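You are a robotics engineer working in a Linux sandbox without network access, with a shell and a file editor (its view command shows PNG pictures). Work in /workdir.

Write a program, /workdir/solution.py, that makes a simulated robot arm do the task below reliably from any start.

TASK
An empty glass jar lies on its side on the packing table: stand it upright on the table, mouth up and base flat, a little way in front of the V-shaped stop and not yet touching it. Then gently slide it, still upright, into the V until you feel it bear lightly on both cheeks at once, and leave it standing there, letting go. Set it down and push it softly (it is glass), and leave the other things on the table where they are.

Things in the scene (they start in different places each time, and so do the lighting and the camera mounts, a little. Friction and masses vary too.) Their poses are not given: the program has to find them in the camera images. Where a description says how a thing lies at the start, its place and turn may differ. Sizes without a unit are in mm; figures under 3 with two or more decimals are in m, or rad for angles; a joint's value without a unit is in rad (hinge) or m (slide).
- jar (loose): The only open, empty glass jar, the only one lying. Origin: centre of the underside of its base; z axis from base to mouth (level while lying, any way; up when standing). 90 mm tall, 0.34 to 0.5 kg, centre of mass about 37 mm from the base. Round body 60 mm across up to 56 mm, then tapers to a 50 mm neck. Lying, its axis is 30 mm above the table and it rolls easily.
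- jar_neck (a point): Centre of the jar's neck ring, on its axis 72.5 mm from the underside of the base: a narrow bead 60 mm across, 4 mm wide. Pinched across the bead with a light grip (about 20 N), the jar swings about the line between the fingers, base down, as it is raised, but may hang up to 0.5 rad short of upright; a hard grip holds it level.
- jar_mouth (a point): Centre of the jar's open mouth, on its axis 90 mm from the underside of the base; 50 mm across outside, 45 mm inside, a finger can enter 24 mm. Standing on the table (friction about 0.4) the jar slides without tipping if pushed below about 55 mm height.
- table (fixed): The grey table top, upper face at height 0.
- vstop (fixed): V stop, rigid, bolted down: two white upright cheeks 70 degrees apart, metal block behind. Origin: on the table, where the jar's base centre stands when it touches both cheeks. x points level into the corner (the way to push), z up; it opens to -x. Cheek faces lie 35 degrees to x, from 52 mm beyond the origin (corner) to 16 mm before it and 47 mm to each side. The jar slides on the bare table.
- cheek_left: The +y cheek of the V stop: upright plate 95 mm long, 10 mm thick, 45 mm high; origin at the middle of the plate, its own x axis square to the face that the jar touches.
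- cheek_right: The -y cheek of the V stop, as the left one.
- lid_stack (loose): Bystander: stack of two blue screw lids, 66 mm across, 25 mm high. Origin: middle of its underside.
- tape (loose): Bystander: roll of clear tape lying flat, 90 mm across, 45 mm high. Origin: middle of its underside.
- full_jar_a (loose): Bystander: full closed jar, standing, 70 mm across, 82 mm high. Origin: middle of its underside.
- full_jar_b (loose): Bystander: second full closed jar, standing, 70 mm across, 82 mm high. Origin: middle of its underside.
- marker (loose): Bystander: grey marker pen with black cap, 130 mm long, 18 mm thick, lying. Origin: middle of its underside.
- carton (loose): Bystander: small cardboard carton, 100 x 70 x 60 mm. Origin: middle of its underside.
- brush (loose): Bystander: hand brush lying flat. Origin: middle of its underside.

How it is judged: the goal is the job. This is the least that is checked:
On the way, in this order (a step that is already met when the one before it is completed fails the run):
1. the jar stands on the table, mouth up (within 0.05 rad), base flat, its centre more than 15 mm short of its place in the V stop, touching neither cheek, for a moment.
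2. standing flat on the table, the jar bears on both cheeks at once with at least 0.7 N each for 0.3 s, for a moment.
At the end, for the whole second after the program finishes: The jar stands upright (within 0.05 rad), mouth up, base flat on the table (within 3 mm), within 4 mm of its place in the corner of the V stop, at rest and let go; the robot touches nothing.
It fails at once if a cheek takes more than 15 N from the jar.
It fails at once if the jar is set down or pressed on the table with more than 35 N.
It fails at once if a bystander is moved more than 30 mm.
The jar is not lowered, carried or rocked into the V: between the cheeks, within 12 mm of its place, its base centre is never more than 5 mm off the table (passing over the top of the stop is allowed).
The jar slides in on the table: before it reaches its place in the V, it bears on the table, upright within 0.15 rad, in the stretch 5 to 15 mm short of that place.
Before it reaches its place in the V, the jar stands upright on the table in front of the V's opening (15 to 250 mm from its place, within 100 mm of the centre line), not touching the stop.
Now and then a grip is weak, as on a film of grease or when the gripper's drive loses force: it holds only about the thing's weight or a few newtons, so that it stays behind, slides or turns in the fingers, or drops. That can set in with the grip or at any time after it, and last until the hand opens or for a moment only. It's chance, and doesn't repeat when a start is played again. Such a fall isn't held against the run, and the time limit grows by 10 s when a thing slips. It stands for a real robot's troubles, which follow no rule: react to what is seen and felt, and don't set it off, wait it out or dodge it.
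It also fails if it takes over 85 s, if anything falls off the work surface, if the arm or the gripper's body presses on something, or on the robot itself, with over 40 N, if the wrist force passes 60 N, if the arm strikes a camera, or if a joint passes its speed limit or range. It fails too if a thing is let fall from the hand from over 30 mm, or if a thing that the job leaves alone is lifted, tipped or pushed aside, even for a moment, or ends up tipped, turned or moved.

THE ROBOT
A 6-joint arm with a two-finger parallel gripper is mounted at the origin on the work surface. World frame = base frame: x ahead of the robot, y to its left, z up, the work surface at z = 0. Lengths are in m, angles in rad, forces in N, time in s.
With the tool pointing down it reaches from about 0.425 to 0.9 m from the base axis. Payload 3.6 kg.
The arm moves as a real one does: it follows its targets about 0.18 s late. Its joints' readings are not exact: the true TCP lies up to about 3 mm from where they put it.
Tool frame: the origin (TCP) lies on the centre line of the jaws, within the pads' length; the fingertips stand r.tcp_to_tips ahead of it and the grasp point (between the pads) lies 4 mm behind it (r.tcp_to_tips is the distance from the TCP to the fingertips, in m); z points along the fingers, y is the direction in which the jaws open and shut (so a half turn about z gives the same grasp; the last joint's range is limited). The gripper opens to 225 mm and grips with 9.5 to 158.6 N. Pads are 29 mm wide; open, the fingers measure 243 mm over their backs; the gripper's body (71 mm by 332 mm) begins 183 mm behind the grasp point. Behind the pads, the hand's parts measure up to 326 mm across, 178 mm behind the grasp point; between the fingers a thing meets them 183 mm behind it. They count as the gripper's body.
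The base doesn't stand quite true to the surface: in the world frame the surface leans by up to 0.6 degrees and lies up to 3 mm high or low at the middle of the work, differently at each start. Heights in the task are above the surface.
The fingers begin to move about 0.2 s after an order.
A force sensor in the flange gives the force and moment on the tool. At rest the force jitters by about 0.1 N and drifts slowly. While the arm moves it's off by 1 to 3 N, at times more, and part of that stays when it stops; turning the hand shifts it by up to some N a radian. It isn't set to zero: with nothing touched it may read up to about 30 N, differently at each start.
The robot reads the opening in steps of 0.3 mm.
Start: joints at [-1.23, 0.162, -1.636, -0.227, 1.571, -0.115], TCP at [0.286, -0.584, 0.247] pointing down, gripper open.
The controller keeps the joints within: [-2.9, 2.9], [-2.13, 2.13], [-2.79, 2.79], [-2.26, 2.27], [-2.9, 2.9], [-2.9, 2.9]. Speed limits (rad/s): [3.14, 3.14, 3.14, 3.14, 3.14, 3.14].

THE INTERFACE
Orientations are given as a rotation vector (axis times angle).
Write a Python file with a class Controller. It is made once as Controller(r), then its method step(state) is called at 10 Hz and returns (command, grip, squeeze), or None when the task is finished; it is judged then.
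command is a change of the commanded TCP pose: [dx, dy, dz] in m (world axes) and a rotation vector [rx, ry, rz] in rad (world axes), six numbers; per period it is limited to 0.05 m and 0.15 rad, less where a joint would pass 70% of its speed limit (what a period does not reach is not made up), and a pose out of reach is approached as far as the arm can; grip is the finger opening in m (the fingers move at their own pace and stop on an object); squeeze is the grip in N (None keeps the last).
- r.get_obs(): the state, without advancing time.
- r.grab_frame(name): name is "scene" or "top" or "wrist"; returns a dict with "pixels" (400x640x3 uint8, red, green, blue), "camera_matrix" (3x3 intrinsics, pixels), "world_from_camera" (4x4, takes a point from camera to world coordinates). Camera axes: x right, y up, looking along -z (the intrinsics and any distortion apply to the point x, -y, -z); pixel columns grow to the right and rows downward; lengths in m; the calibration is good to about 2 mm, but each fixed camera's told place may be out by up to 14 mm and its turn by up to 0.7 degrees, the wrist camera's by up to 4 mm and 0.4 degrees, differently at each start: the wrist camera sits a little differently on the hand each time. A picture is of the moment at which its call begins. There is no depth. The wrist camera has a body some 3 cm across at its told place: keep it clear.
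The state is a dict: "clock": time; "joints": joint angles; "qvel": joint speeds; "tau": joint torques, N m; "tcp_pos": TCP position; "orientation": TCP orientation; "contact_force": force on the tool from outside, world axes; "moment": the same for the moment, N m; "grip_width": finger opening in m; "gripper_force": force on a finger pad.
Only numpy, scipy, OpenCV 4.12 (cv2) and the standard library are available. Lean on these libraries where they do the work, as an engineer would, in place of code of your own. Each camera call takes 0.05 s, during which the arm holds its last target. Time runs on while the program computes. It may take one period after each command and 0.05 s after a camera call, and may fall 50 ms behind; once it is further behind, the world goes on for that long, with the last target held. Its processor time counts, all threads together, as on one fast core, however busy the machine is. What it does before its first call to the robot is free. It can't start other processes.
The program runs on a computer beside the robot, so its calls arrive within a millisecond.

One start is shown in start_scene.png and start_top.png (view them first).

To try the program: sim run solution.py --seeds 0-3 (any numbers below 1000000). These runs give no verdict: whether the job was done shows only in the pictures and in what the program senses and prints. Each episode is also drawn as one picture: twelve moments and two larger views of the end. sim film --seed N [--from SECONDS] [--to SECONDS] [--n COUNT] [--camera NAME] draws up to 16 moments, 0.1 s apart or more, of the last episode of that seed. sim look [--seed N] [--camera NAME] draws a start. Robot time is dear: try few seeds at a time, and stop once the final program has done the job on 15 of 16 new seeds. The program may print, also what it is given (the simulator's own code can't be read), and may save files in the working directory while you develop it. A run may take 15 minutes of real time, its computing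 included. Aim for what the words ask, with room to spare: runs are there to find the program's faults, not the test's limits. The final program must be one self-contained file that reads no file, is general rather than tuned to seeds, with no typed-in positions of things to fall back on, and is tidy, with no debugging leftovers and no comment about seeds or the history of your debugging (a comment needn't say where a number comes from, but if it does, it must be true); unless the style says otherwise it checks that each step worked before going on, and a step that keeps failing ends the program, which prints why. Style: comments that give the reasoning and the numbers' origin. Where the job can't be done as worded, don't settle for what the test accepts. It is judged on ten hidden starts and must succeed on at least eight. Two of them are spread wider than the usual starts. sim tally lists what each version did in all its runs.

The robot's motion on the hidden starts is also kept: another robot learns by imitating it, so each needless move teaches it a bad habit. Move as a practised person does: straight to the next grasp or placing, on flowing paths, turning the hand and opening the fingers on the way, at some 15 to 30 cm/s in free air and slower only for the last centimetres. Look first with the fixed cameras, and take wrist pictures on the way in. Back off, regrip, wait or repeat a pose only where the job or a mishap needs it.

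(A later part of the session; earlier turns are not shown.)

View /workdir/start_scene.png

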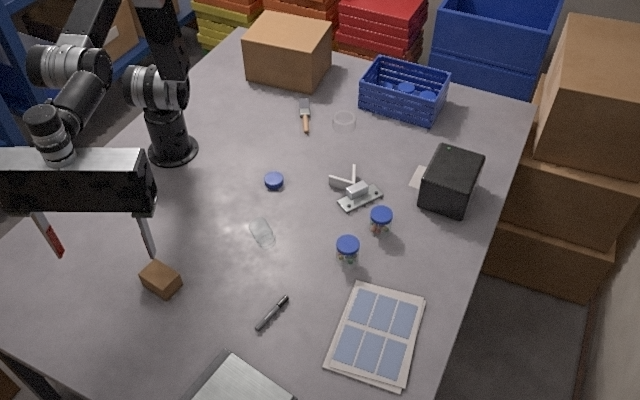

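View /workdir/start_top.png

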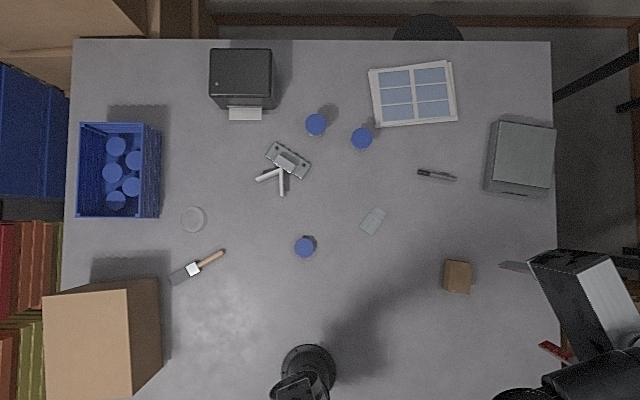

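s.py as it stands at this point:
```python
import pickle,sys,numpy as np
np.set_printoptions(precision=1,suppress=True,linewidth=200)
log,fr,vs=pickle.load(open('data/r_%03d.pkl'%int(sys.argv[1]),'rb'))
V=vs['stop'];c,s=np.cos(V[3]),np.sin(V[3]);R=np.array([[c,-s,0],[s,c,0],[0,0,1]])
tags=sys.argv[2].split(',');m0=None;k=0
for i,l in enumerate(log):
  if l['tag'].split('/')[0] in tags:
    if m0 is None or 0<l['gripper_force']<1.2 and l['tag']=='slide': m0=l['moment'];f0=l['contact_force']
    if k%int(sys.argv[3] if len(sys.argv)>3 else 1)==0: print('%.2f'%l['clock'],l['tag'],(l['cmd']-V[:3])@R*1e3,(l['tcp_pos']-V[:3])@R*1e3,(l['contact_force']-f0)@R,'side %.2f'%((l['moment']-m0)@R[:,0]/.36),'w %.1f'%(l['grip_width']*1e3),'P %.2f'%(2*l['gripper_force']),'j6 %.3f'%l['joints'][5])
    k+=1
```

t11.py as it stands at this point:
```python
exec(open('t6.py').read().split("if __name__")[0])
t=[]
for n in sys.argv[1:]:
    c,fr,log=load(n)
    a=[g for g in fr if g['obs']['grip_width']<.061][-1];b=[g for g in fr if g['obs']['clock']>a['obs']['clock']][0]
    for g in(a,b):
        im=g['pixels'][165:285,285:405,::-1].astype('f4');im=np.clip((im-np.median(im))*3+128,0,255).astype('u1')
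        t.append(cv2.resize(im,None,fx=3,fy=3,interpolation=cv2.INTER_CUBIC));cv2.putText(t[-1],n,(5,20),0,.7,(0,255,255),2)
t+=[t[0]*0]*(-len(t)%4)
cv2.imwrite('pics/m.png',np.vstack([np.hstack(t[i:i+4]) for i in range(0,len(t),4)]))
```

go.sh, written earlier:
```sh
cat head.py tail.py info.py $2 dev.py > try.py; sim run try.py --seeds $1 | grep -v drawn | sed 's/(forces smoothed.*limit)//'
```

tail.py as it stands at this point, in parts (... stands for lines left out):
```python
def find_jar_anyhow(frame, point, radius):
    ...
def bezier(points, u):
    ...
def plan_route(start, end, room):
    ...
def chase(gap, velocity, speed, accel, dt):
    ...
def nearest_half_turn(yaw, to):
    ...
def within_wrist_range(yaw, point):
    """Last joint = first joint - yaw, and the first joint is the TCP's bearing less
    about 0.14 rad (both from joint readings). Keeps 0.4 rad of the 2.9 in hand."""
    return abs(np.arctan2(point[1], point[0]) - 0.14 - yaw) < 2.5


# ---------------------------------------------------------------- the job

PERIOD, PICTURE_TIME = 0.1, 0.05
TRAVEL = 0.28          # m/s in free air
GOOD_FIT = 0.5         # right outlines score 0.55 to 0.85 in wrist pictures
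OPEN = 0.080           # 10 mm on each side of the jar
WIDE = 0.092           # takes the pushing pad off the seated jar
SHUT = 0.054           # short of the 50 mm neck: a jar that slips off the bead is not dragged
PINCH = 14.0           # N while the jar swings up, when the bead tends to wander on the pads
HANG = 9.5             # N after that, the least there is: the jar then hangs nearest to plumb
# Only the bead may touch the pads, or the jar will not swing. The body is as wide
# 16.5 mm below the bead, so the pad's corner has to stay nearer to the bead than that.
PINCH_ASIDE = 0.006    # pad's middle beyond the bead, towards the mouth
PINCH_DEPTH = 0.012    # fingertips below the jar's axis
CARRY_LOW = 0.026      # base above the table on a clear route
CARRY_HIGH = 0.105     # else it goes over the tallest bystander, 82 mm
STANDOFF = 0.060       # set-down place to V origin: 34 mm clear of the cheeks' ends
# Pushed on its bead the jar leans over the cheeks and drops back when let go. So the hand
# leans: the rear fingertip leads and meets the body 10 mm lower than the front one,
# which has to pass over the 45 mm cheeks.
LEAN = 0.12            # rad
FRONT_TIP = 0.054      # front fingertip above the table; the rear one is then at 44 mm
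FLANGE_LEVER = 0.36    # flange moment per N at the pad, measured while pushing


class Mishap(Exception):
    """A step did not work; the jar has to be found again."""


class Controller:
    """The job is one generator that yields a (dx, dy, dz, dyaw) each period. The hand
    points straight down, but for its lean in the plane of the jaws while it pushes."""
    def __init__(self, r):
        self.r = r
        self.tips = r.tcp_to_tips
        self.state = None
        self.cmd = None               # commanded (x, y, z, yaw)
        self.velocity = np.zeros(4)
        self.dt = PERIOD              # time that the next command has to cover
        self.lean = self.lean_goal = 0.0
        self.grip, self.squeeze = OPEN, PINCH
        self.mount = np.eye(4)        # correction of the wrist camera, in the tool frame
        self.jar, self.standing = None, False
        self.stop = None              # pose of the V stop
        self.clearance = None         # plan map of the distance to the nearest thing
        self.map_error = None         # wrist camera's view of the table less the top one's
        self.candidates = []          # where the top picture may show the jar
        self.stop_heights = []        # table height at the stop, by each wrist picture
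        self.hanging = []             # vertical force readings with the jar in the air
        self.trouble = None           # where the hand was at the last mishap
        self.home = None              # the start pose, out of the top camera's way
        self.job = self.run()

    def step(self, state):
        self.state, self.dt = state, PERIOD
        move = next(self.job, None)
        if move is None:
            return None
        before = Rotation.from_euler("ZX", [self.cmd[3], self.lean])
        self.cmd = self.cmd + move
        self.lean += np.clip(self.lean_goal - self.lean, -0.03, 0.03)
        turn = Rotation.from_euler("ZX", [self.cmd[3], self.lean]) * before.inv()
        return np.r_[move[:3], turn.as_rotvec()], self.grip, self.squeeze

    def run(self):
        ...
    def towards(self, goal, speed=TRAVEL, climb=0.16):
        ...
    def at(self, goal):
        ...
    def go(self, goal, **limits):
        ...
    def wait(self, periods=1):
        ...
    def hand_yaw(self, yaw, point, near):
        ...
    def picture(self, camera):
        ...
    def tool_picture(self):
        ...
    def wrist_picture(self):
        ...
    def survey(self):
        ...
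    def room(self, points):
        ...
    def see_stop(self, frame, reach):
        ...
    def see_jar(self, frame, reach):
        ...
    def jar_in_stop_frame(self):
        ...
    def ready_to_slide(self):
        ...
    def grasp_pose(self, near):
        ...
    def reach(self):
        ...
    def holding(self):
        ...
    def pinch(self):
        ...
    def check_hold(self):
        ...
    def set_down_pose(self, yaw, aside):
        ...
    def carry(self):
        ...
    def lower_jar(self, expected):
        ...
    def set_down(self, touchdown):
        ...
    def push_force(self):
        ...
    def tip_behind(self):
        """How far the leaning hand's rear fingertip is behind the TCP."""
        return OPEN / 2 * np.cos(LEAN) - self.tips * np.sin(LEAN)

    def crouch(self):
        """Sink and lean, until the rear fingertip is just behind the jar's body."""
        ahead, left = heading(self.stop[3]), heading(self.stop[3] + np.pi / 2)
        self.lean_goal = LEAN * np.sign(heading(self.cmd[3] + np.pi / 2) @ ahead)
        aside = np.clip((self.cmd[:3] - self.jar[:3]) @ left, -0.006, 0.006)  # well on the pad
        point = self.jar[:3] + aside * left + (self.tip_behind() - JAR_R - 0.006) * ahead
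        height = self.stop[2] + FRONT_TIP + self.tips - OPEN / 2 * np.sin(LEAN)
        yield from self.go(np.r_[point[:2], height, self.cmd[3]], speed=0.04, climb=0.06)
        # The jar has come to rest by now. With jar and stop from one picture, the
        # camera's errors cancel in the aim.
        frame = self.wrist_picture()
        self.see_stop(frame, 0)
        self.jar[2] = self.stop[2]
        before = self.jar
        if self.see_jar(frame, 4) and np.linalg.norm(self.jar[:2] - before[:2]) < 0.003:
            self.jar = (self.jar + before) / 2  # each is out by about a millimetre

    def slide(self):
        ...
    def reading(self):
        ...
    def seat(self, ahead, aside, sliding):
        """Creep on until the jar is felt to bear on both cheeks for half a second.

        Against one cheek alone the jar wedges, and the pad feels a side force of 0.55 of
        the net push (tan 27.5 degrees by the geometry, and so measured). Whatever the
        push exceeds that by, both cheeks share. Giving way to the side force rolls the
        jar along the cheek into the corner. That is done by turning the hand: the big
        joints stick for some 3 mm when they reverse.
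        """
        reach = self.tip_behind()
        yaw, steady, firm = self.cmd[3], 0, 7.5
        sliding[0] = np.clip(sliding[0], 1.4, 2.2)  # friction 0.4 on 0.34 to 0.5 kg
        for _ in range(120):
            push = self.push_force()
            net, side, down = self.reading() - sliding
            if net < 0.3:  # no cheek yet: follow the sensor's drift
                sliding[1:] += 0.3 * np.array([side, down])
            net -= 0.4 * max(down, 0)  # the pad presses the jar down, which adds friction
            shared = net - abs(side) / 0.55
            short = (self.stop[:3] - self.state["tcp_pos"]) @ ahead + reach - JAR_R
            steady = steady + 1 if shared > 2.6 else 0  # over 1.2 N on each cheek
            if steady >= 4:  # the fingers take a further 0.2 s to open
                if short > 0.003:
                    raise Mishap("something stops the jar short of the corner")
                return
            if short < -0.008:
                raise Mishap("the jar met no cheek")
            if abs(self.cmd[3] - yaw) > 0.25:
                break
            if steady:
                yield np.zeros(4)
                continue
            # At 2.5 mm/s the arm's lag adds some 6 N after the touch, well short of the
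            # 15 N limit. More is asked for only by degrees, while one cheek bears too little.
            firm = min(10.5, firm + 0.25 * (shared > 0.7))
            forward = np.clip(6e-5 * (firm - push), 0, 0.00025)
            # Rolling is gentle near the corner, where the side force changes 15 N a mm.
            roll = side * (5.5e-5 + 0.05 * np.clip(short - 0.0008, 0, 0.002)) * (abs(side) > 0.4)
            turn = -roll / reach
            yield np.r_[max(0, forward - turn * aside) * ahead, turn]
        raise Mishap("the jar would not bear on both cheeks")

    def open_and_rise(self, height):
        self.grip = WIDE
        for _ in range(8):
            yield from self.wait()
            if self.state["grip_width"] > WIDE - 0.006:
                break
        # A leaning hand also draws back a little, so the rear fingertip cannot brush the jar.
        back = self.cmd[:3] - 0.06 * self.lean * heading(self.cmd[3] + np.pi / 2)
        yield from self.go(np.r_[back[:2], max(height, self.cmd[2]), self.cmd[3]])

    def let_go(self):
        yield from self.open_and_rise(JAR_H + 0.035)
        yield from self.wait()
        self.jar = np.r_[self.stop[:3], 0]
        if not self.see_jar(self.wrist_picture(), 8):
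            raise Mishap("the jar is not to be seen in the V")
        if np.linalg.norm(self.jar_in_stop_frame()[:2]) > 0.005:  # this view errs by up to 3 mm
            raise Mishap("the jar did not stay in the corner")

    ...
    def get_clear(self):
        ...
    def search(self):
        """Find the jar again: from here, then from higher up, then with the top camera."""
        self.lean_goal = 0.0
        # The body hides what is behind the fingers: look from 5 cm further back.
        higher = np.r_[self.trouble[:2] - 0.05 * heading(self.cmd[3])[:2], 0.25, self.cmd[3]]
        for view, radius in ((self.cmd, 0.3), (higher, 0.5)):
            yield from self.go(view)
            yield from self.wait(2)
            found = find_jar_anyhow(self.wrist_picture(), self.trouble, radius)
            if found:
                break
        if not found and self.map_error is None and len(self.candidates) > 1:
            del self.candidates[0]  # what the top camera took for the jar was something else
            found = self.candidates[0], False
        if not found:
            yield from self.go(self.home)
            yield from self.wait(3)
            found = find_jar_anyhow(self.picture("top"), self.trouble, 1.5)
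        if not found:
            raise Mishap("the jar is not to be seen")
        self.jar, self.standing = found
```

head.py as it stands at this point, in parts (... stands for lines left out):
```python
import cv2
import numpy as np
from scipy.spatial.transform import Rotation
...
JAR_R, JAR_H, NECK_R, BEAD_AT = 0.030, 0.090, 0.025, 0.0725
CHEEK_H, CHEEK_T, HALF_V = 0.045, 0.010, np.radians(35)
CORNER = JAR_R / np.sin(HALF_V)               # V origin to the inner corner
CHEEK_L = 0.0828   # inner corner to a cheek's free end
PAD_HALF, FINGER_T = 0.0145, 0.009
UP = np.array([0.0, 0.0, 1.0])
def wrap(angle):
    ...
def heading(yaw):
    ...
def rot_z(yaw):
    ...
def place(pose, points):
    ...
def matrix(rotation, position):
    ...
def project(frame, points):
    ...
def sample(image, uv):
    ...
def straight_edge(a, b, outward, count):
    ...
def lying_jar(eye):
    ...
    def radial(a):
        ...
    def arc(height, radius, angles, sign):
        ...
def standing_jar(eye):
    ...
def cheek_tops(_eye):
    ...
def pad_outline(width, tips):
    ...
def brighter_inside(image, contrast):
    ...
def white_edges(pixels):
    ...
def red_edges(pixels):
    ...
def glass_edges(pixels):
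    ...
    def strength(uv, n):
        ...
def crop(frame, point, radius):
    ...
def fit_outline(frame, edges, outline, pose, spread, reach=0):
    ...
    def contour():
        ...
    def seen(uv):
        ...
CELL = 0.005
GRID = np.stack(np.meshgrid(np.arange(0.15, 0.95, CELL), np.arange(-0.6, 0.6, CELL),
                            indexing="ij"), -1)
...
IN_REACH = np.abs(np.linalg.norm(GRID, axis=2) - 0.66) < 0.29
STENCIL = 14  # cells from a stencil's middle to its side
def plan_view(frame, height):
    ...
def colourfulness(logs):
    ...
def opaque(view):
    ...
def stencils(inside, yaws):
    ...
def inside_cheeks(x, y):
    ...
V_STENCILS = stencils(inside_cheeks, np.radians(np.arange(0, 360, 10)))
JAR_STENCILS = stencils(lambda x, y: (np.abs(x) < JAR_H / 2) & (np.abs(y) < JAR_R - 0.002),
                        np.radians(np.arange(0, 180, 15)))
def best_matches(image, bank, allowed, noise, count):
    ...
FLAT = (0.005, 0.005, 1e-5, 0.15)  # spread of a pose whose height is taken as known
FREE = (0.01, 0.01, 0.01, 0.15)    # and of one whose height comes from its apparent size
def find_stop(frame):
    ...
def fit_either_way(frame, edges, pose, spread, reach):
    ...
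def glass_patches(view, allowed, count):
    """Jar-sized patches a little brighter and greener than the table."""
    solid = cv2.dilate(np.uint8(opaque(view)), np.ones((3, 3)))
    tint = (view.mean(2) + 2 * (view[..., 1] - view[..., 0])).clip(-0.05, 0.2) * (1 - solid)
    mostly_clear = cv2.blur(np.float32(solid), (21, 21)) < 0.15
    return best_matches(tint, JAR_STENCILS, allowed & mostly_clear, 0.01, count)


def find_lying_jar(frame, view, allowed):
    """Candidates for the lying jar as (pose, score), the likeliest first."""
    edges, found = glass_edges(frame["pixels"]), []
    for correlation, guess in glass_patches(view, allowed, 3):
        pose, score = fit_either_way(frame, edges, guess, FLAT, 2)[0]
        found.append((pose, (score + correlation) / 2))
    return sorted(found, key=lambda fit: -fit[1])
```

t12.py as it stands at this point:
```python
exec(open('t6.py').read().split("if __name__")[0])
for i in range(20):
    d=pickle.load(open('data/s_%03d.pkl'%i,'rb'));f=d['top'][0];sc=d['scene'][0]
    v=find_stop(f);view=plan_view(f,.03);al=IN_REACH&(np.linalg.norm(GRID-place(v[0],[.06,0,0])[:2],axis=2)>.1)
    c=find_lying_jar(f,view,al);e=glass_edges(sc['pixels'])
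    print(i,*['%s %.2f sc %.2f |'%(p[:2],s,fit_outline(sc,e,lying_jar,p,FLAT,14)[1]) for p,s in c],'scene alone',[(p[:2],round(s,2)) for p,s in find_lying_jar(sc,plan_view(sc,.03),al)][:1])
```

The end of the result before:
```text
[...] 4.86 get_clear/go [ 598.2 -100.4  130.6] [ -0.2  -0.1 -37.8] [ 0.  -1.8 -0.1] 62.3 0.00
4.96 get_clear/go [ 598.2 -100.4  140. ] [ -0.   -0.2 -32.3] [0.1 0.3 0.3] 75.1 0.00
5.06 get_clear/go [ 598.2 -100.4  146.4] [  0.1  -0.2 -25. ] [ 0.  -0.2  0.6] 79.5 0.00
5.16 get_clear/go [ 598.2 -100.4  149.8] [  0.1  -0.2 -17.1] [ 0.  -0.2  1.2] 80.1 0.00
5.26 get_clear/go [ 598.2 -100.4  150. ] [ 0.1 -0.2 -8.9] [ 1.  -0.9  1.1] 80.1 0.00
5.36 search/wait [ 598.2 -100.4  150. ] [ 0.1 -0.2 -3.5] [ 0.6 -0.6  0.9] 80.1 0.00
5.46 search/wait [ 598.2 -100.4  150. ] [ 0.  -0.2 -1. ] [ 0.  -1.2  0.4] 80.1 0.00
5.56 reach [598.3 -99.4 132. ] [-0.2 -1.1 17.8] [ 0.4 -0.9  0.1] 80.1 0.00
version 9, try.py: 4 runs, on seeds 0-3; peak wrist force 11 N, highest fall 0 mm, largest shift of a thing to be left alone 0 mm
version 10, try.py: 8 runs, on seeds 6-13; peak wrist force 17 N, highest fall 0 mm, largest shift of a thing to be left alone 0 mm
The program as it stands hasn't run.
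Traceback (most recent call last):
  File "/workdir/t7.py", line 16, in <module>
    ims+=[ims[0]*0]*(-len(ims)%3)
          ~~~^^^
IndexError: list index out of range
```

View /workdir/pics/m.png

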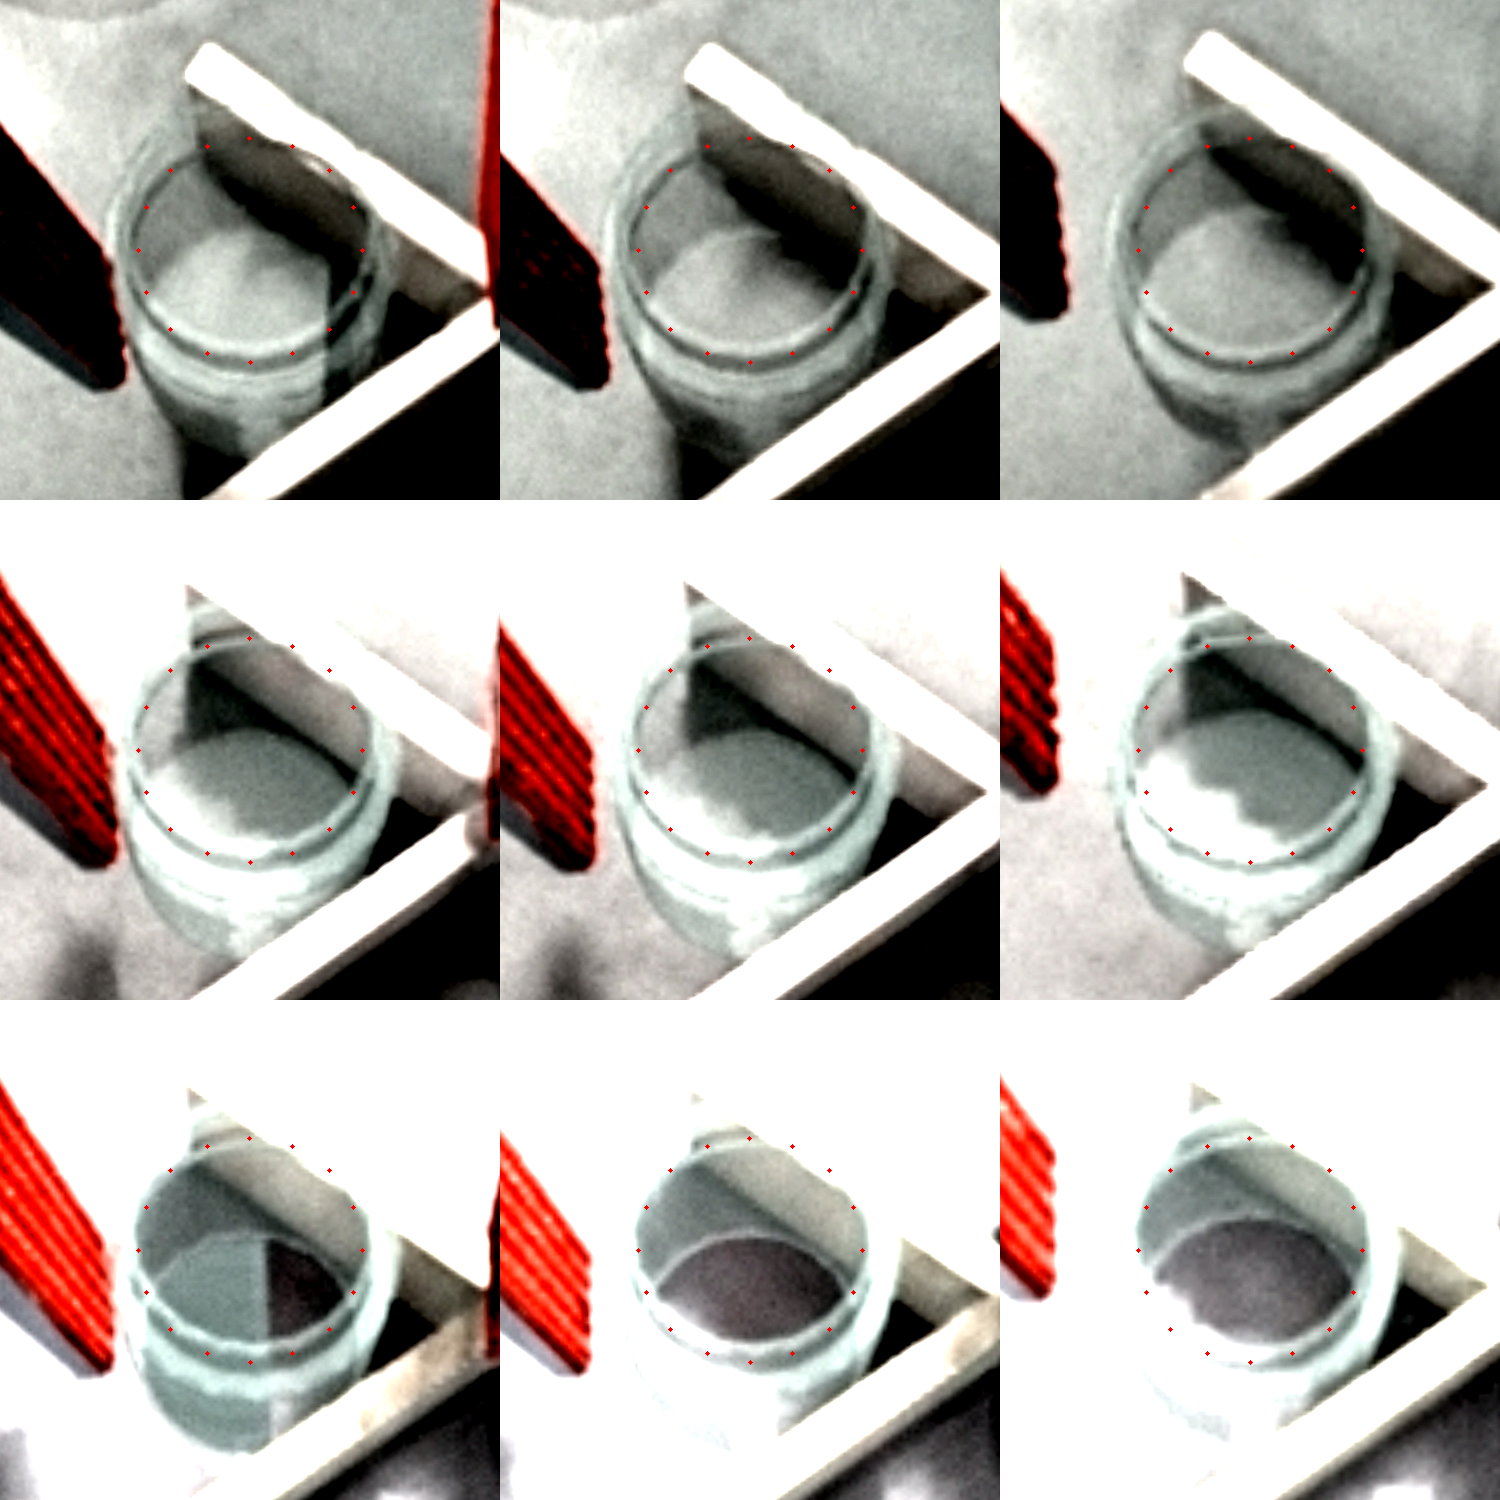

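```bash
cd /workdir; python3 - <<'E'
s=open('tail.py').read()
def rep(a,b,new):
    global s
    i=s.index(a);j=s.index(b,i) if b else len(s);s=s[:i]+new+s[j:]
def sub(a,b):
    global s
    assert a in s,a
    s=s.replace(a,b)
sub("self.lean = self.lean_goal = 0.0","self.lean = self.lean_goal = np.zeros(3)  # rotation vectors, world axes")
rep("        before = Rotation.from_euler","    def run",'''        before = self.attitude()
        self.cmd = self.cmd + move
        self.lean = self.lean + chase(self.lean_goal - self.lean, 0, 0.3, 10, PERIOD) * PERIOD
        turn = self.attitude() * before.inv()
        return np.r_[move[:3], turn.as_rotvec()], self.grip, self.squeeze

    def attitude(self):
        """The yaw is about the hand's own axis, so that it moves the last joint alone."""
        return Rotation.from_rotvec(self.lean) * Rotation.from_euler("z", self.cmd[3])

''')
sub("self.lean_goal = LEAN * np.sign(heading(self.cmd[3] + np.pi / 2) @ ahead)","self.lean_goal = -LEAN * left")
sub("self.lean_goal = 0.0\n        # The body","self.lean_goal = np.zeros(3)\n        # The body")
sub("0.06 * self.lean * heading(self.cmd[3] + np.pi / 2)","0.06 * np.cross(UP, self.lean)")
sub("return OPEN / 2 * np.cos(LEAN)","return self.grip / 2 * np.cos(LEAN)")
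sub("        reach = self.tip_behind()\n","")
sub("ahead + reach - JAR_R","ahead + self.tip_behind() - JAR_R");sub("-roll / reach","-roll / self.tip_behind()")
sub("if short > 0.003:","if short > 0.008:  # far more than the camera errs")
sub('''            if steady:
''','''            if push > 11:  # the fingers ease off sooner than the sticking arm would
                self.grip = min(self.grip + 0.0006, OPEN + 0.005)
            if steady:
''')
sub('''        self.jar = np.r_[self.stop[:3], 0]
        if not self.see_jar(self.wrist_picture(), 8):''','''        frame = self.wrist_picture()
        self.see_stop(frame, 0)
        self.jar = np.r_[self.stop[:3], 0]
        if not self.see_jar(frame, 8):''')
sub("points straight down, but for its lean in the plane of the jaws while it pushes","points straight down, except that it leans a little while it pushes")
open('tail.py','w').write(s)
s=open('head.py').read()
rep("def find_lying_jar",None,'''def stands_out(view, pose):
    """1 if a jar-sized patch is brighter than the table alike on all four sides; 0 or less
    for the rim of something long, which passes the other tests all too well."""
    u = np.linspace(-1, 1, 5)
    strips = [np.c_[0.03 * u, 0.012 * u]]
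    for side in (1, -1):
        strips += [np.c_[0.03 * u, np.full(5, 0.04 * side)], np.c_[np.full(5, 0.055 * side), 0.02 * u]]
    points = np.array(strips) @ rot_z(pose[3])[:2, :2].T + pose[:2]
    levels = sample(view, (points - GRID[0, 0])[..., ::-1] / CELL).mean((1, 2))
    steps = levels[0] - levels[1:]
    return float(np.clip(steps.min() / max(steps.mean(), 0.01), -0.5, 1))


def find_lying_jar(frame, view, allowed):
    """Candidates for the lying jar as (pose, score), the likeliest first."""
    edges, found = glass_edges(frame["pixels"]), []
    for correlation, guess in glass_patches(view, allowed, 3):
        pose, score = fit_either_way(frame, edges, guess, FLAT, 2)[0]
        found.append((pose, score + correlation + 0.3 * stands_out(view, pose)))
    return sorted(found, key=lambda fit: -fit[1])
''')
open('head.py','w').write(s)
E
cat > t12.py <<'E'
exec(open('t6.py').read().split("if __name__")[0])
for i in range(20):
    d=pickle.load(open('data/s_%03d.pkl'%i,'rb'));f=d['top'][1]
    v=find_stop(f);view=plan_view(f,.03);al=IN_REACH&(np.linalg.norm(GRID-place(v[0],[.06,0,0])[:2],axis=2)>.1)
    c=find_lying_jar(f,view,al)
    print(i,*['%s %.2f so %.2f |'%(p[:2],s,stands_out(view,p)) for p,s in c])
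E
python3 t12.py
cat > inj.py <<'E'

_R3=Controller
class Controller(_R3):
    """drops the jar once, part way through the carry"""
    def step(s,st):
        out=super().step(st)
        if out is None: return out
        if s.map_error is not None and not hasattr(s,'t0') and st['gripper_force']>5: s.t0=st['clock']
        if hasattr(s,'t0') and not hasattr(s,'fired') and st['clock']>s.t0+DROP:
            s.fired=st['clock']
        if hasattr(s,'fired') and st['clock']<s.fired+.25: return out[0],.066,out[2]
        return out
E
sh go.sh 13-13; (echo DROP=1.3; cat inj.py) > i1.py; sh go.sh 14-14 i1.py;  (echo DROP=0.5; cat inj.py) > i1.py; sh go.sh 15-15 i1.py; echo "PINCH_DEPTH=0.019" > i1.py; sh go.sh 7-7 i1.py
```

```text
0 [ 0.47 -0.26] 1.59 so 0.95 | [0.21 0.36] 0.92 so 0.44 | [ 0.33 -0.53] 0.79 so 0.14 |
1 [ 0.43 -0.17] 1.80 so 0.85 | [0.15 0.43] 0.90 so 0.06 | [ 0.29 -0.32] 0.72 so 0.01 |
2 [ 0.54 -0.29] 1.90 so 0.95 | [0.31 0.44] 0.98 so 0.46 | [0.63 0.41] 0.71 so -0.21 |
3 [ 0.52 -0.24] 1.62 so 0.91 | [0.47 0.42] 1.02 so 0.30 | [0.8  0.08] 0.99 so 0.14 |
4 [ 0.48 -0.3 ] 1.56 so 0.72 | [0.95 0.08] 1.24 so 0.25 | [0.83 0.11] 0.96 so 0.26 |
5 [ 0.52 -0.13] 1.63 so 0.94 | [0.64 0.41] 0.94 so 0.14 | [ 0.76 -0.48] 0.84 so 0.18 |
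6 [ 0.5 -0.2] 1.76 so 0.86 | [0.87 0.23] 1.16 so -0.08 | [ 0.88 -0.15] 0.96 so 0.58 |
7 [ 0.57 -0.14] 1.53 so 0.68 | [0.35 0.59] 1.19 so -0.29 | [0.37 0.5 ] 0.85 so 0.13 |
8 [ 0.48 -0.11] 1.69 so 0.87 | [0.93 0.06] 0.96 so 0.22 | [ 0.16 -0.5 ] 0.90 so -0.50 |
9 [ 0.67 -0.12] 1.75 so 0.85 | [0.44 0.36] 0.90 so 0.35 | [0.32 0.38] 0.74 so -0.50 |
10 [ 0.53 -0.29] 1.56 so 0.83 | [0.87 0.23] 1.14 so -0.04 | [0.31 0.44] 0.69 so -0.50 |
11 [ 0.55 -0.17] 1.77 so 0.94 | [ 0.66 -0.45] 1.07 so 0.50 | [ 0.75 -0.48] 1.06 so 0.28 |
12 [ 0.57 -0.08] 1.59 so 0.83 | [0.31 0.46] 0.91 so 0.27 | [0.86 0.38] 0.90 so 0.25 |
13 [ 0.59 -0.22] 1.57 so 0.83 | [ 0.88 -0.26] 0.94 so -0.50 | [0.59 0.44] 0.93 so 0.12 |
14 [ 0.6  -0.13] 1.52 so 0.62 | [ 0.95 -0.14] 0.78 so 0.09 | [ 0.87 -0.24] 0.74 so 0.06 |
15 [ 0.48 -0.29] 1.53 so 0.83 | [ 0.69 -0.29] 0.93 so 0.71 | [0.33 0.59] 0.80 so -0.08 |
16 [ 0.44 -0.15] 1.84 so 0.81 | [ 0.48 -0.55] 0.94 so 0.45 | [ 0.86 -0.28] 0.90 so -0.50 |
17 [ 0.46 -0.31] 1.69 so 0.80 | [0.33 0.59] 0.73 so 0.06 | [ 0.89 -0.23] 0.42 so -0.50 |
18 [ 0.54 -0.14] 1.85 so 0.87 | [ 0.87 -0.29] 0.96 so -0.50 | [0.37 0.06] 0.72 so 0.20 |
19 [ 0.55 -0.17] 1.55 so 0.84 | [ 0.5  -0.52] 1.11 so 0.50 | [ 0.34 -0.37] 1.02 so 0.28 |
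seed 13: ran (17.32 s, 0.07 s of it while the program computed)
  peaks : {'wrist_N': 7.74, 'joint_speed': 0.38}
  printed:
    pinch 3.0 [ 0.5714 -0.2328  0.0014  4.7169] False yaw -1.57
    down 6.6-8.2 err 4.4 peak 7.0 V [ 0.601   0.2522 -0.      5.6397] jar [-58.723    0.4525   0.    ]
    seat 10.9-14.8 peak 6.8 net 5.1 side -0.7 down 1.7 turn 0.061 short -1.4
    final [0.3309 0.0825 0.    ]
    Done: the jar stands in the V.
    data/r_766.pkl
1 run
seed 14: ran (20.55 s, 0.15 s of it while the program computed)
  peaks : {'wrist_N': 16.71, 'joint_speed': 0.52}
  printed:
    pinch 3.4 [ 0.6088 -0.149  -0.0012  1.0432] False yaw -2.10
    5.5 s: the jar slipped out of the fingers
    pinch 8.0 [ 0.5537  0.078  -0.      0.0001] True yaw -1.36
    down 9.3-10.9 err 4.4 peak 13.0 V [ 0.6292  0.1767 -0.0009  0.2249] jar [-60.457    1.5459   0.    ]
    seat 13.7-18.0 peak 14.0 net 12.9 side 2.7 down 9.2 turn 0.009 short -0.9
    final [-0.4036  1.6849  0.    ]
    Done: the jar stands in the V.
    data/r_113.pkl
1 run
seed 15: ran (19.3 s, 0.1 s of it while the program computed)
  peaks : {'wrist_N': 11.36, 'joint_speed': 0.26}
  printed:
    pinch 2.8 [ 0.4702 -0.2884 -0.003   4.967 ] False yaw -1.32
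    4.0 s: the jar slipped out of the fingers
    pinch 6.5 [ 0.4775 -0.3004 -0.      0.0001] True yaw -1.30
    down 9.4-11.8 err -0.7 peak 12.0 V [0.589  0.2373 0.0028 0.2739] jar [-59.1669  -1.9292  -0.    ]
    seat 14.4-16.8 peak 9.2 net 7.8 side -1.7 down 5.0 turn -0.007 short -1.5
    final [ 1.2558  1.5159 -0.    ]
    Done: the jar stands in the V.
    data/r_639.pkl
1 run
seed 7: ran (16.07 s, 0.07 s of it while the program computed)
  peaks : {'wrist_N': 8.44, 'joint_speed': 0.2}
  printed:
    pinch 3.3 [ 0.5689 -0.1373 -0.0022  2.1302] False yaw -1.01
    down 5.8-8.3 err -2.1 peak 10.3 V [0.6081 0.2114 0.0022 0.5653] jar [-60.4434  -3.5714  -0.    ]
    seat 11.0-13.5 peak 8.2 net 6.9 side -0.5 down 2.0 turn 0.015 short -0.8
    final [-1.7949 -0.1873 -0.    ]
    Done: the jar stands in the V.
    data/r_348.pkl
1 run
```

```bash
cd /workdir; python3 s.py 113 seat; echo; python3 s.py 766 seat 2; python3 t11.py 348 113 639 766
```

View /workdir/pics/m.png

```text
13.70 seat/seat [ 5.6 -0.1 57.2] [ 4.7 -0.3 57.7] [0. 0. 0.] side 0.00 w 80.1 P 1.20 j6 1.517
13.80 seat/seat [ 5.8 -0.1 57.2] [ 5.1 -0.3 57.7] [-0.1  0.1  0.1] side -0.03 w 80.1 P 1.21 j6 1.517
13.90 seat/seat [ 6.1 -0.1 57.2] [ 5.5 -0.3 57.8] [0.1 0.2 0.1] side 0.05 w 80.1 P 1.21 j6 1.517
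14.00 seat/seat [ 6.3 -0.1 57.2] [ 5.7 -0.3 57.7] [0.  0.2 0.1] side -0.00 w 80.1 P 1.21 j6 1.517
14.10 seat/seat [ 6.6 -0.1 57.2] [ 6.  -0.3 57.7] [ 0.1  0.3 -0.1] side -0.01 w 80.1 P 1.21 j6 1.517
14.20 seat/seat [ 6.8 -0.1 57.2] [ 6.2 -0.3 57.7] [-0.   0.3 -0.1] side 0.01 w 80.1 P 1.21 j6 1.517
14.30 seat/seat [ 7.1 -0.2 57.2] [ 6.4 -0.3 57.7] [ 0.1  0.4 -0.1] side 0.01 w 80.1 P 1.21 j6 1.517
14.40 seat/seat [ 7.3 -0.2 57.2] [ 6.7 -0.3 57.7] [ 0.1  0.4 -0.3] side -0.01 w 80.1 P 1.22 j6 1.517
14.50 seat/seat [ 7.6 -0.2 57.2] [ 7.  -0.3 57.7] [ 0.   0.6 -0.2] side -0.02 w 80.1 P 1.21 j6 1.517
14.60 seat/seat [ 7.8 -0.2 57.2] [ 7.2 -0.3 57.7] [-0.2  0.4 -0.2] side 0.04 w 80.1 P 1.21 j6 1.517
14.70 seat/seat [ 8.1 -0.2 57.2] [ 7.5 -0.4 57.7] [-0.   0.1  0.2] side 0.01 w 80.1 P 1.21 j6 1.517
14.80 seat/seat [ 8.3 -0.2 57.2] [ 7.7 -0.3 57.8] [-0.   0.3 -0.3] side -0.03 w 80.1 P 1.21 j6 1.517
14.90 seat/seat [ 8.6 -0.2 57.2] [ 8.  -0.4 57.7] [-0.1  0.2 -0. ] side 0.02 w 80.1 P 1.21 j6 1.517
15.00 seat/seat [ 8.8 -0.2 57.2] [ 8.2 -0.4 57.7] [-0.1  0.1  0. ] side 0.05 w 80.1 P 1.21 j6 1.517
15.10 seat/seat [ 9.1 -0.2 57.2] [ 8.5 -0.4 57.7] [-0.5 -0.2  0.1] side -0.11 w 80.1 P 1.59 j6 1.517
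15.20 seat/seat [ 9.3 -0.2 57.2] [ 8.6 -0.4 57.6] [-1.5 -0.3  0.3] side -0.57 w 80.1 P 2.43 j6 1.517
15.30 seat/seat [ 9.6 -0.2 57.2] [ 8.7 -0.4 57.5] [-2.3 -0.9  0.7] side -1.12 w 80.1 P 3.59 j6 1.517
15.40 seat/seat [ 9.7 -0.2 57.2] [ 8.9 -0.4 57.4] [-3.9 -1.7  1.2] side -1.82 w 80.1 P 5.02 j6 1.517
15.50 seat/seat [ 9.8 -0.2 57.2] [ 9.  -0.5 57.4] [-4.8 -2.5  2.1] side -2.47 w 80.1 P 6.22 j6 1.517
15.60 seat/seat [ 9.8 -0.2 57.2] [ 9.1 -0.5 57.3] [-6.2 -2.8  2.8] side -2.76 w 80.1 P 7.32 j6 1.517
15.70 seat/seat [ 9.8 -0.2 57.2] [ 9.1 -0.5 57.2] [-7.  -2.9  3.7] side -2.82 w 80.1 P 8.29 j6 1.517
15.80 seat/seat [ 9.8 -0.2 57.2] [ 9.1 -0.5 57.2] [-7.7 -2.2  4. ] side -2.34 w 80.1 P 8.80 j6 1.516
15.90 seat/seat [ 9.8 -0.2 57.2] [ 9.2 -0.4 57.2] [-7.8  0.6  3.9] side 0.00 w 80.1 P 8.82 j6 1.512
16.00 seat/seat [ 9.8 -0.2 57.2] [ 9.1 -0.4 57.2] [-8.1  2.5  3.9] side 1.88 w 80.1 P 8.82 j6 1.509
16.10 seat/seat [ 9.8 -0.2 57.2] [ 9.2 -0.3 57.2] [-7.7  3.2  3.8] side 2.70 w 80.1 P 8.82 j6 1.508
16.20 seat/seat [ 9.8 -0.2 57.2] [ 9.1 -0.4 57.2] [-7.6  3.2  4. ] side 2.76 w 80.1 P 8.83 j6 1.508
16.30 seat/seat [ 9.8 -0.2 57.2] [ 9.1 -0.4 57.2] [-7.8  3.1  4. ] side 2.69 w 80.1 P 8.83 j6 1.508
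16.40 seat/seat [ 9.8 -0.2 57.2] [ 9.1 -0.4 57.2] [-7.6  3.1  4.2] side 2.74 w 80.1 P 8.83 j6 1.508
16.50 seat/seat [ 9.8 -0.2 57.2] [ 9.1 -0.3 57.2] [-7.7  2.2  4. ] side 1.99 w 80.1 P 8.82 j6 1.509
16.60 seat/seat [ 9.8 -0.2 57.2] [ 9.2 -0.4 57.2] [-7.6  0.1  3.9] side -0.42 w 80.1 P 8.79 j6 1.513
16.70 seat/seat [ 9.9 -0.2 57.2] [ 9.1 -0.5 57.1] [-7.4 -1.8  3.8] side -2.17 w 80.1 P 8.79 j6 1.516
16.80 seat/seat [ 9.9 -0.2 57.2] [ 9.1 -0.5 57.2] [-7.7 -2.4  3.9] side -2.90 w 80.1 P 8.80 j6 1.517
16.90 seat/seat [10.  -0.2 57.2] [ 9.1 -0.5 57.2] [-7.7 -2.7  4.2] side -2.85 w 80.1 P 8.79 j6 1.517
17.00 seat/seat [10.  -0.2 57.2] [ 9.1 -0.5 57.1] [-7.6 -2.6  3.9] side -2.89 w 80.1 P 8.80 j6 1.517
17.10 seat/seat [10.1 -0.2 57.2] [ 9.1 -0.5 57.2] [-7.7 -2.4  4. ] side -2.89 w 80.1 P 8.79 j6 1.517
17.20 seat/seat [10.1 -0.2 57.2] [ 9.1 -0.5 57.2] [-7.5 -1.   4. ] side -1.33 w 80.1 P 8.78 j6 1.515
17.30 seat/seat [10.1 -0.2 57.2] [ 9.2 -0.4 57.2] [-7.6  1.4  3.7] side 0.85 w 80.1 P 8.78 j6 1.511
17.40 seat/seat [10.1 -0.2 57.2] [ 9.1 -0.3 57.2] [-7.5  2.5  3.8] side 1.92 w 80.1 P 8.78 j6 1.509
17.50 seat/seat [10.2 -0.2 57.2] [ 9.1 -0.3 57.1] [-7.6  2.8  4. ] side 2.25 w 80.1 P 8.79 j6 1.509
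17.60 seat/seat [10.3 -0.2 57.2] [ 9.1 -0.4 57.2] [-7.6  2.8  3.9] side 2.26 w 80.1 P 8.79 j6 1.509
17.70 seat/seat [10.3 -0.2 57.2] [ 9.2 -0.4 57.2] [-9.   3.   3.2] side 2.41 w 80.1 P 10.15 j6 1.509
17.80 seat/seat [10.3 -0.2 57.2] [ 9.2 -0.3 57.1] [-10.8   3.    5.9] side 2.59 w 80.1 P 11.67 j6 1.509
17.90 seat/seat [10.3 -0.2 57.2] [ 9.3 -0.4 57.1] [-13.    3.4   8.8] side 2.73 w 80.1 P 14.04 j6 1.509

10.87 seat/seat [ 5.9  6.3 57.3] [ 4.9  6.2 57.8] [0. 0. 0.] side 0.00 w 80.1 P 1.73 j6 -0.587
11.07 seat/seat [ 6.4  6.3 57.3] [ 5.9  6.2 57.8] [-0.1  0.3 -0.1] side -0.06 w 80.1 P 1.73 j6 -0.589
11.27 seat/seat [ 6.9  6.3 57.3] [ 6.5  6.2 57.8] [0.1 0.2 0.1] side -0.06 w 80.1 P 1.73 j6 -0.589
11.47 seat/seat [ 7.4  6.3 57.3] [ 7.   6.2 57.9] [-0.2  0.3  0. ] side -0.09 w 80.1 P 1.73 j6 -0.590
11.67 seat/seat [ 7.9  6.3 57.3] [ 7.3  6.2 57.8] [-1.6 -0.5  0.6] side -0.56 w 80.1 P 3.32 j6 -0.591
11.87 seat/seat [ 8.1  6.3 57.3] [ 7.5  6.3 57.7] [-4.2 -1.4  2.2] side -1.55 w 80.1 P 5.84 j6 -0.592
12.07 seat/seat [ 8.3  6.3 57.3] [ 7.7  6.2 57.6] [-4.5 -1.9  2.5] side -1.80 w 80.1 P 6.34 j6 -0.595
12.27 seat/seat [ 8.4  6.3 57.3] [ 7.9  6.3 57.6] [-4.3 -1.8  2.3] side -1.68 w 80.1 P 6.09 j6 -0.600
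12.47 seat/seat [ 8.6  6.3 57.3] [ 8.1  6.2 57.6] [-4.1 -1.3  2.1] side -1.58 w 80.1 P 5.68 j6 -0.605
12.67 seat/seat [ 8.8  6.3 57.3] [ 8.3  6.2 57.6] [-3.8 -1.4  2. ] side -1.56 w 80.1 P 5.64 j6 -0.609
12.87 seat/seat [ 9.   6.3 57.3] [ 8.4  6.2 57.6] [-3.9 -1.3  2.6] side -1.74 w 80.1 P 5.78 j6 -0.614
13.07 seat/seat [ 9.1  6.3 57.3] [ 8.6  6.2 57.6] [-4.  -1.8  2.6] side -1.74 w 80.1 P 5.84 j6 -0.619
13.27 seat/seat [ 9.3  6.3 57.3] [ 8.8  6.2 57.6] [-4.3 -1.8  2.6] side -1.76 w 80.1 P 5.79 j6 -0.623
13.47 seat/seat [ 9.5  6.3 57.3] [ 9.   6.2 57.6] [-4.1 -1.7  2. ] side -1.70 w 80.1 P 5.79 j6 -0.628
13.67 seat/seat [ 9.7  6.3 57.3] [ 9.2  6.2 57.6] [-3.8 -1.5  2.3] side -1.79 w 80.1 P 5.83 j6 -0.633
13.87 seat/seat [ 9.8  6.3 57.3] [ 9.3  6.2 57.6] [-4.  -1.3  2.4] side -1.78 w 80.1 P 5.84 j6 -0.638
14.07 seat/seat [10.   6.3 57.3] [ 9.5  6.2 57.6] [-4.2 -1.7  2.5] side -1.83 w 80.1 P 5.84 j6 -0.643
14.27 seat/seat [10.2  6.3 57.3] [ 9.5  6.3 57.6] [-4.  -1.1  1.8] side -1.32 w 80.1 P 5.94 j6 -0.648
14.47 seat/seat [10.3  6.3 57.3] [ 9.5  6.4 57.6] [-4.5 -0.6  1.6] side -0.84 w 80.1 P 6.45 j6 -0.653
14.67 seat/seat [10.3  6.3 57.3] [ 9.5  6.5 57.6] [-4.9 -0.4  1.5] side -0.76 w 80.1 P 6.80 j6 -0.655
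```

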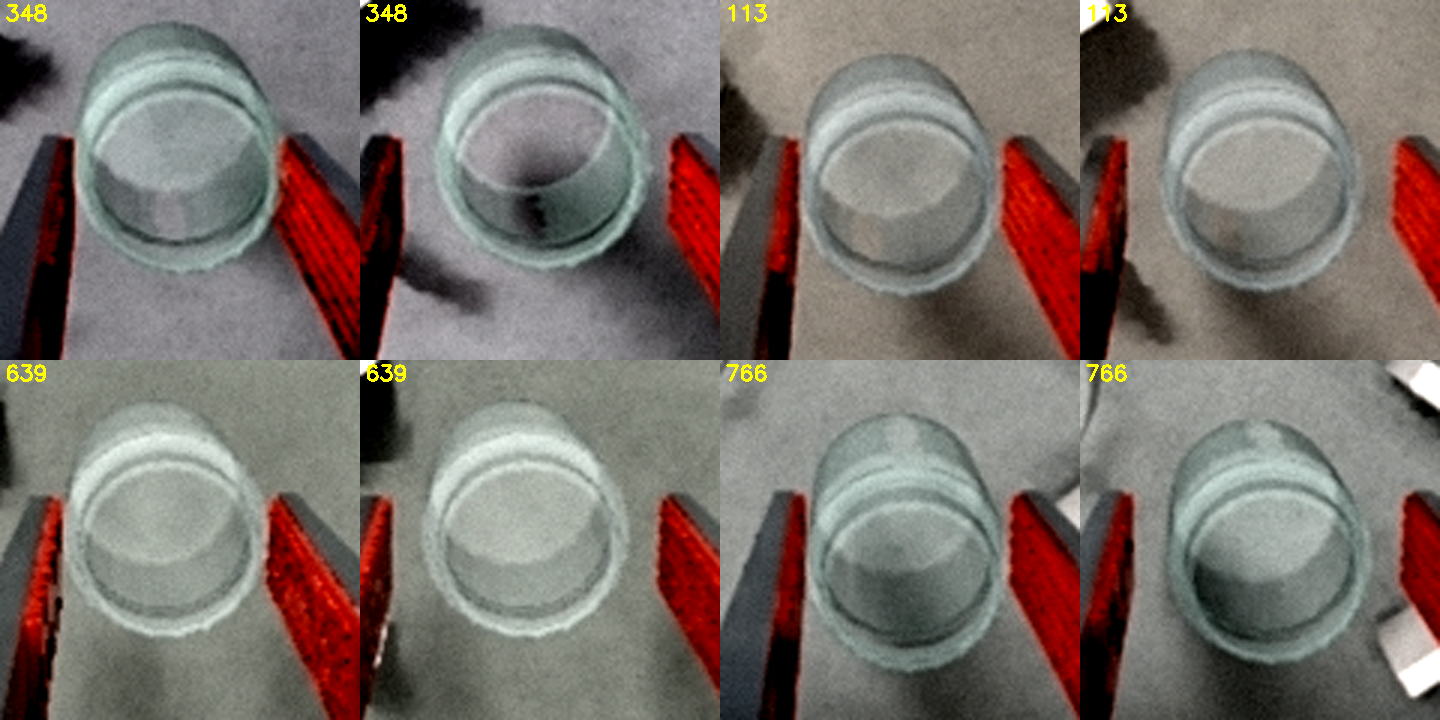

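```bash
cd /workdir; python3 - <<'E'
s=open('tail.py').read()
def rep(a,b,new):
    global s
    i=s.index(a);j=s.index(b,i) if b else len(s);s=s[:i]+new+s[j:]
def sub(a,b):
    global s
    assert a in s,a
    s=s.replace(a,b)
rep("# Only the bead","CARRY_LOW",'''# Only the bead may touch the pads, or the jar will not swing. The body is as wide from
# 16.5 mm below the bead, so the pads sit towards the mouth and reach only a little below.
PINCH_ASIDE = 0.006    # pad's middle beyond the bead, towards the mouth
PINCH_DEPTH = 0.013    # fingertips below the jar's axis
''')
rep("        yaw, steady, firm","    def open_and_rise",'''        sliding[0] = np.clip(sliding[0], 1.3, 2.2)  # friction about 0.4 on 0.34 to 0.5 kg
        first_yaw, steady, firm = self.cmd[3], 0, 7.5
        gain, way, rolling = 5.5e-5, 0, False  # gain: m a period for each N of side force
        for _ in range(120):
            push = self.push_force()
            net, side, down = self.reading() - sliding
            if net < 0.3:  # no cheek yet: follow the sensor's drift
                sliding[1:] += 0.3 * np.array([side, down])
            net -= 0.4 * max(down, 0)  # the pad presses the jar down, which adds friction
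            shared = net - abs(side) / 0.55
            short = (self.stop[:3] - self.state["tcp_pos"]) @ ahead + self.tip_behind() - JAR_R
            steady = steady + 1 if shared > 2.6 else 0  # over 1.1 N on each cheek
            if steady >= 4:  # the fingers take a further 0.2 s to open
                if short > 0.008:  # far more than the camera errs
                    raise Mishap("something stops the jar short of the corner")
                return
            if short < -0.008:
                raise Mishap("the jar met no cheek")
            if abs(self.cmd[3] - first_yaw) > 0.3:
                break
            if push > 11:  # the fingers ease off sooner than the sticking arm would
                self.grip = min(self.grip + 0.0006, OPEN + 0.005)

            # At 2.5 mm/s the arm's lag adds some 6 N after the touch, well short of the
            # 15 N limit. More is asked for only by degrees, once the other cheek is felt.
            firm = min(9.5, firm + 0.25 * (shared > 0.7))
            forward = 0 if steady else np.clip(6e-5 * (firm - push), 0, 0.00025)
            turn = 0
            if shared < (1.5 if push < firm - 0.5 else 2.6) and abs(side) > 0.4:
                if way * side < -1:  # rolled past the corner: come back more gently
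                    gain /= 2
                if abs(side) > 1:
                    way = np.sign(side)
                rolling = True
                roll = side * (gain + 0.05 * np.clip(short - 0.0008, 0, 0.002))
                turn = -roll / self.tip_behind()
                forward = max(0, forward - turn * aside)
            elif rolling:
                # In the corner the side force changes 15 N a mm, so the turn that the
                # lagging joint still owes is taken back.
                rolling, turn = False, -self.yaw_lag()
            yield np.r_[forward * ahead, turn]
        raise Mishap("the jar would not bear on both cheeks")

    def yaw_lag(self):
        commanded = self.attitude() * Rotation.from_euler("x", np.pi)
        return (commanded * Rotation.from_rotvec(self.state["orientation"]).inv()).as_rotvec()[2]

''')
open('tail.py','w').write(s)
E
sh go.sh 14-19
```

```text
seed 14: ran (15.38 s, 0.08 s of it while the program computed)
  peaks : {'wrist_N': 9.28, 'joint_speed': 0.52}
  printed:
    pinch 3.5 [ 0.6088 -0.149  -0.0012  1.0432] False yaw -2.10
    down 6.0-7.8 err 2.8 peak 11.9 V [ 0.6293  0.1766 -0.0007  0.226 ] jar [-64.4719   1.0993   0.    ]
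    seat 10.6-12.8 peak 6.9 net 5.8 side -0.1 down 1.7 turn 0.000 short -1.4
    final [0.2648 1.1569 0.    ]
    Done: the jar stands in the V.
    data/r_113.pkl
seed 15: ran (15.62 s, 0.07 s of it while the program computed)
  peaks : {'wrist_N': 11.57, 'joint_speed': 0.26}
  printed:
    pinch 2.7 [ 0.4705 -0.2886 -0.003   4.9547] False yaw -1.33
    down 6.3-8.2 err 1.7 peak 6.2 V [0.5893 0.2371 0.0019 0.2731] jar [-60.4943  -6.3357  -0.    ]
    seat 10.9-13.1 peak 9.1 net 7.8 side -0.5 down 5.4 turn -0.002 short -1.2
    final [0.6503 1.7141 0.    ]
    Done: the jar stands in the V.
    data/r_639.pkl
seed 16: ran (16.02 s, 0.12 s of it while the program computed)
  peaks : {'wrist_N': 6.88, 'joint_speed': 0.37}
  printed:
    pinch 3.4 [ 0.4429 -0.1425 -0.0011  4.7422] False yaw -1.54
    down 6.2-8.6 err -1.8 peak 9.2 V [0.5235 0.2282 0.0009 0.6983] jar [-56.6781  -0.5561   0.    ]
    seat 11.3-13.5 peak 6.7 net 5.1 side 0.5 down 0.4 turn 0.000 short -1.2
    final [2.1582 1.7672 0.    ]
    Done: the jar stands in the V.
    data/r_606.pkl
seed 17: ran (15.18 s, 0.08 s of it while the program computed)
  peaks : {'wrist_N': 12.06, 'joint_speed': 0.48}
  printed:
    pinch 2.5 [ 0.4663 -0.3273 -0.0024  3.2512] False yaw 0.11
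    down 5.9-7.7 err 2.4 peak 7.6 V [0.5469 0.1951 0.0005 0.1989] jar [-58.0404   2.6598   0.    ]
    seat 10.5-12.6 peak 9.4 net 7.5 side 0.1 down 5.7 turn -0.000 short -1.2
    final [-0.14  -0.359  0.   ]
    Done: the jar stands in the V.
    data/r_161.pkl
seed 18: ran (15.29 s, 0.09 s of it while the program computed)
  peaks : {'wrist_N': 10.96, 'joint_speed': 0.38}
  printed:
    pinch 3.3 [ 0.5346 -0.145  -0.0027  1.9803] False yaw -1.16
    down 5.9-7.8 err 1.8 peak 9.4 V [0.6005 0.1702 0.0026 6.1083] jar [-59.9353  -2.6929   0.    ]
    seat 10.5-12.7 peak 8.8 net 7.3 side 0.6 down 4.6 turn -0.000 short -1.0
    final [ 0.0681  1.5452 -0.    ]
    Done: the jar stands in the V.
    data/r_240.pkl
seed 19: ran (16.1 s, 0.1 s of it while the program computed)
  peaks : {'wrist_N': 8.36, 'joint_speed': 0.26}
  printed:
    pinch 3.0 [ 0.5393 -0.1806 -0.0012  3.5628] False yaw 0.42
    down 5.8-7.5 err 3.4 peak 6.8 V [ 0.629   0.1421 -0.      5.8221] jar [-60.0359   2.5589   0.    ]
    seat 10.2-13.6 peak 8.3 net 6.8 side 1.3 down 0.9 turn -0.002 short -1.7
    final [-1.1845 -0.2162  0.    ]
    Done: the jar stands in the V.
    data/r_122.pkl
6 run
```

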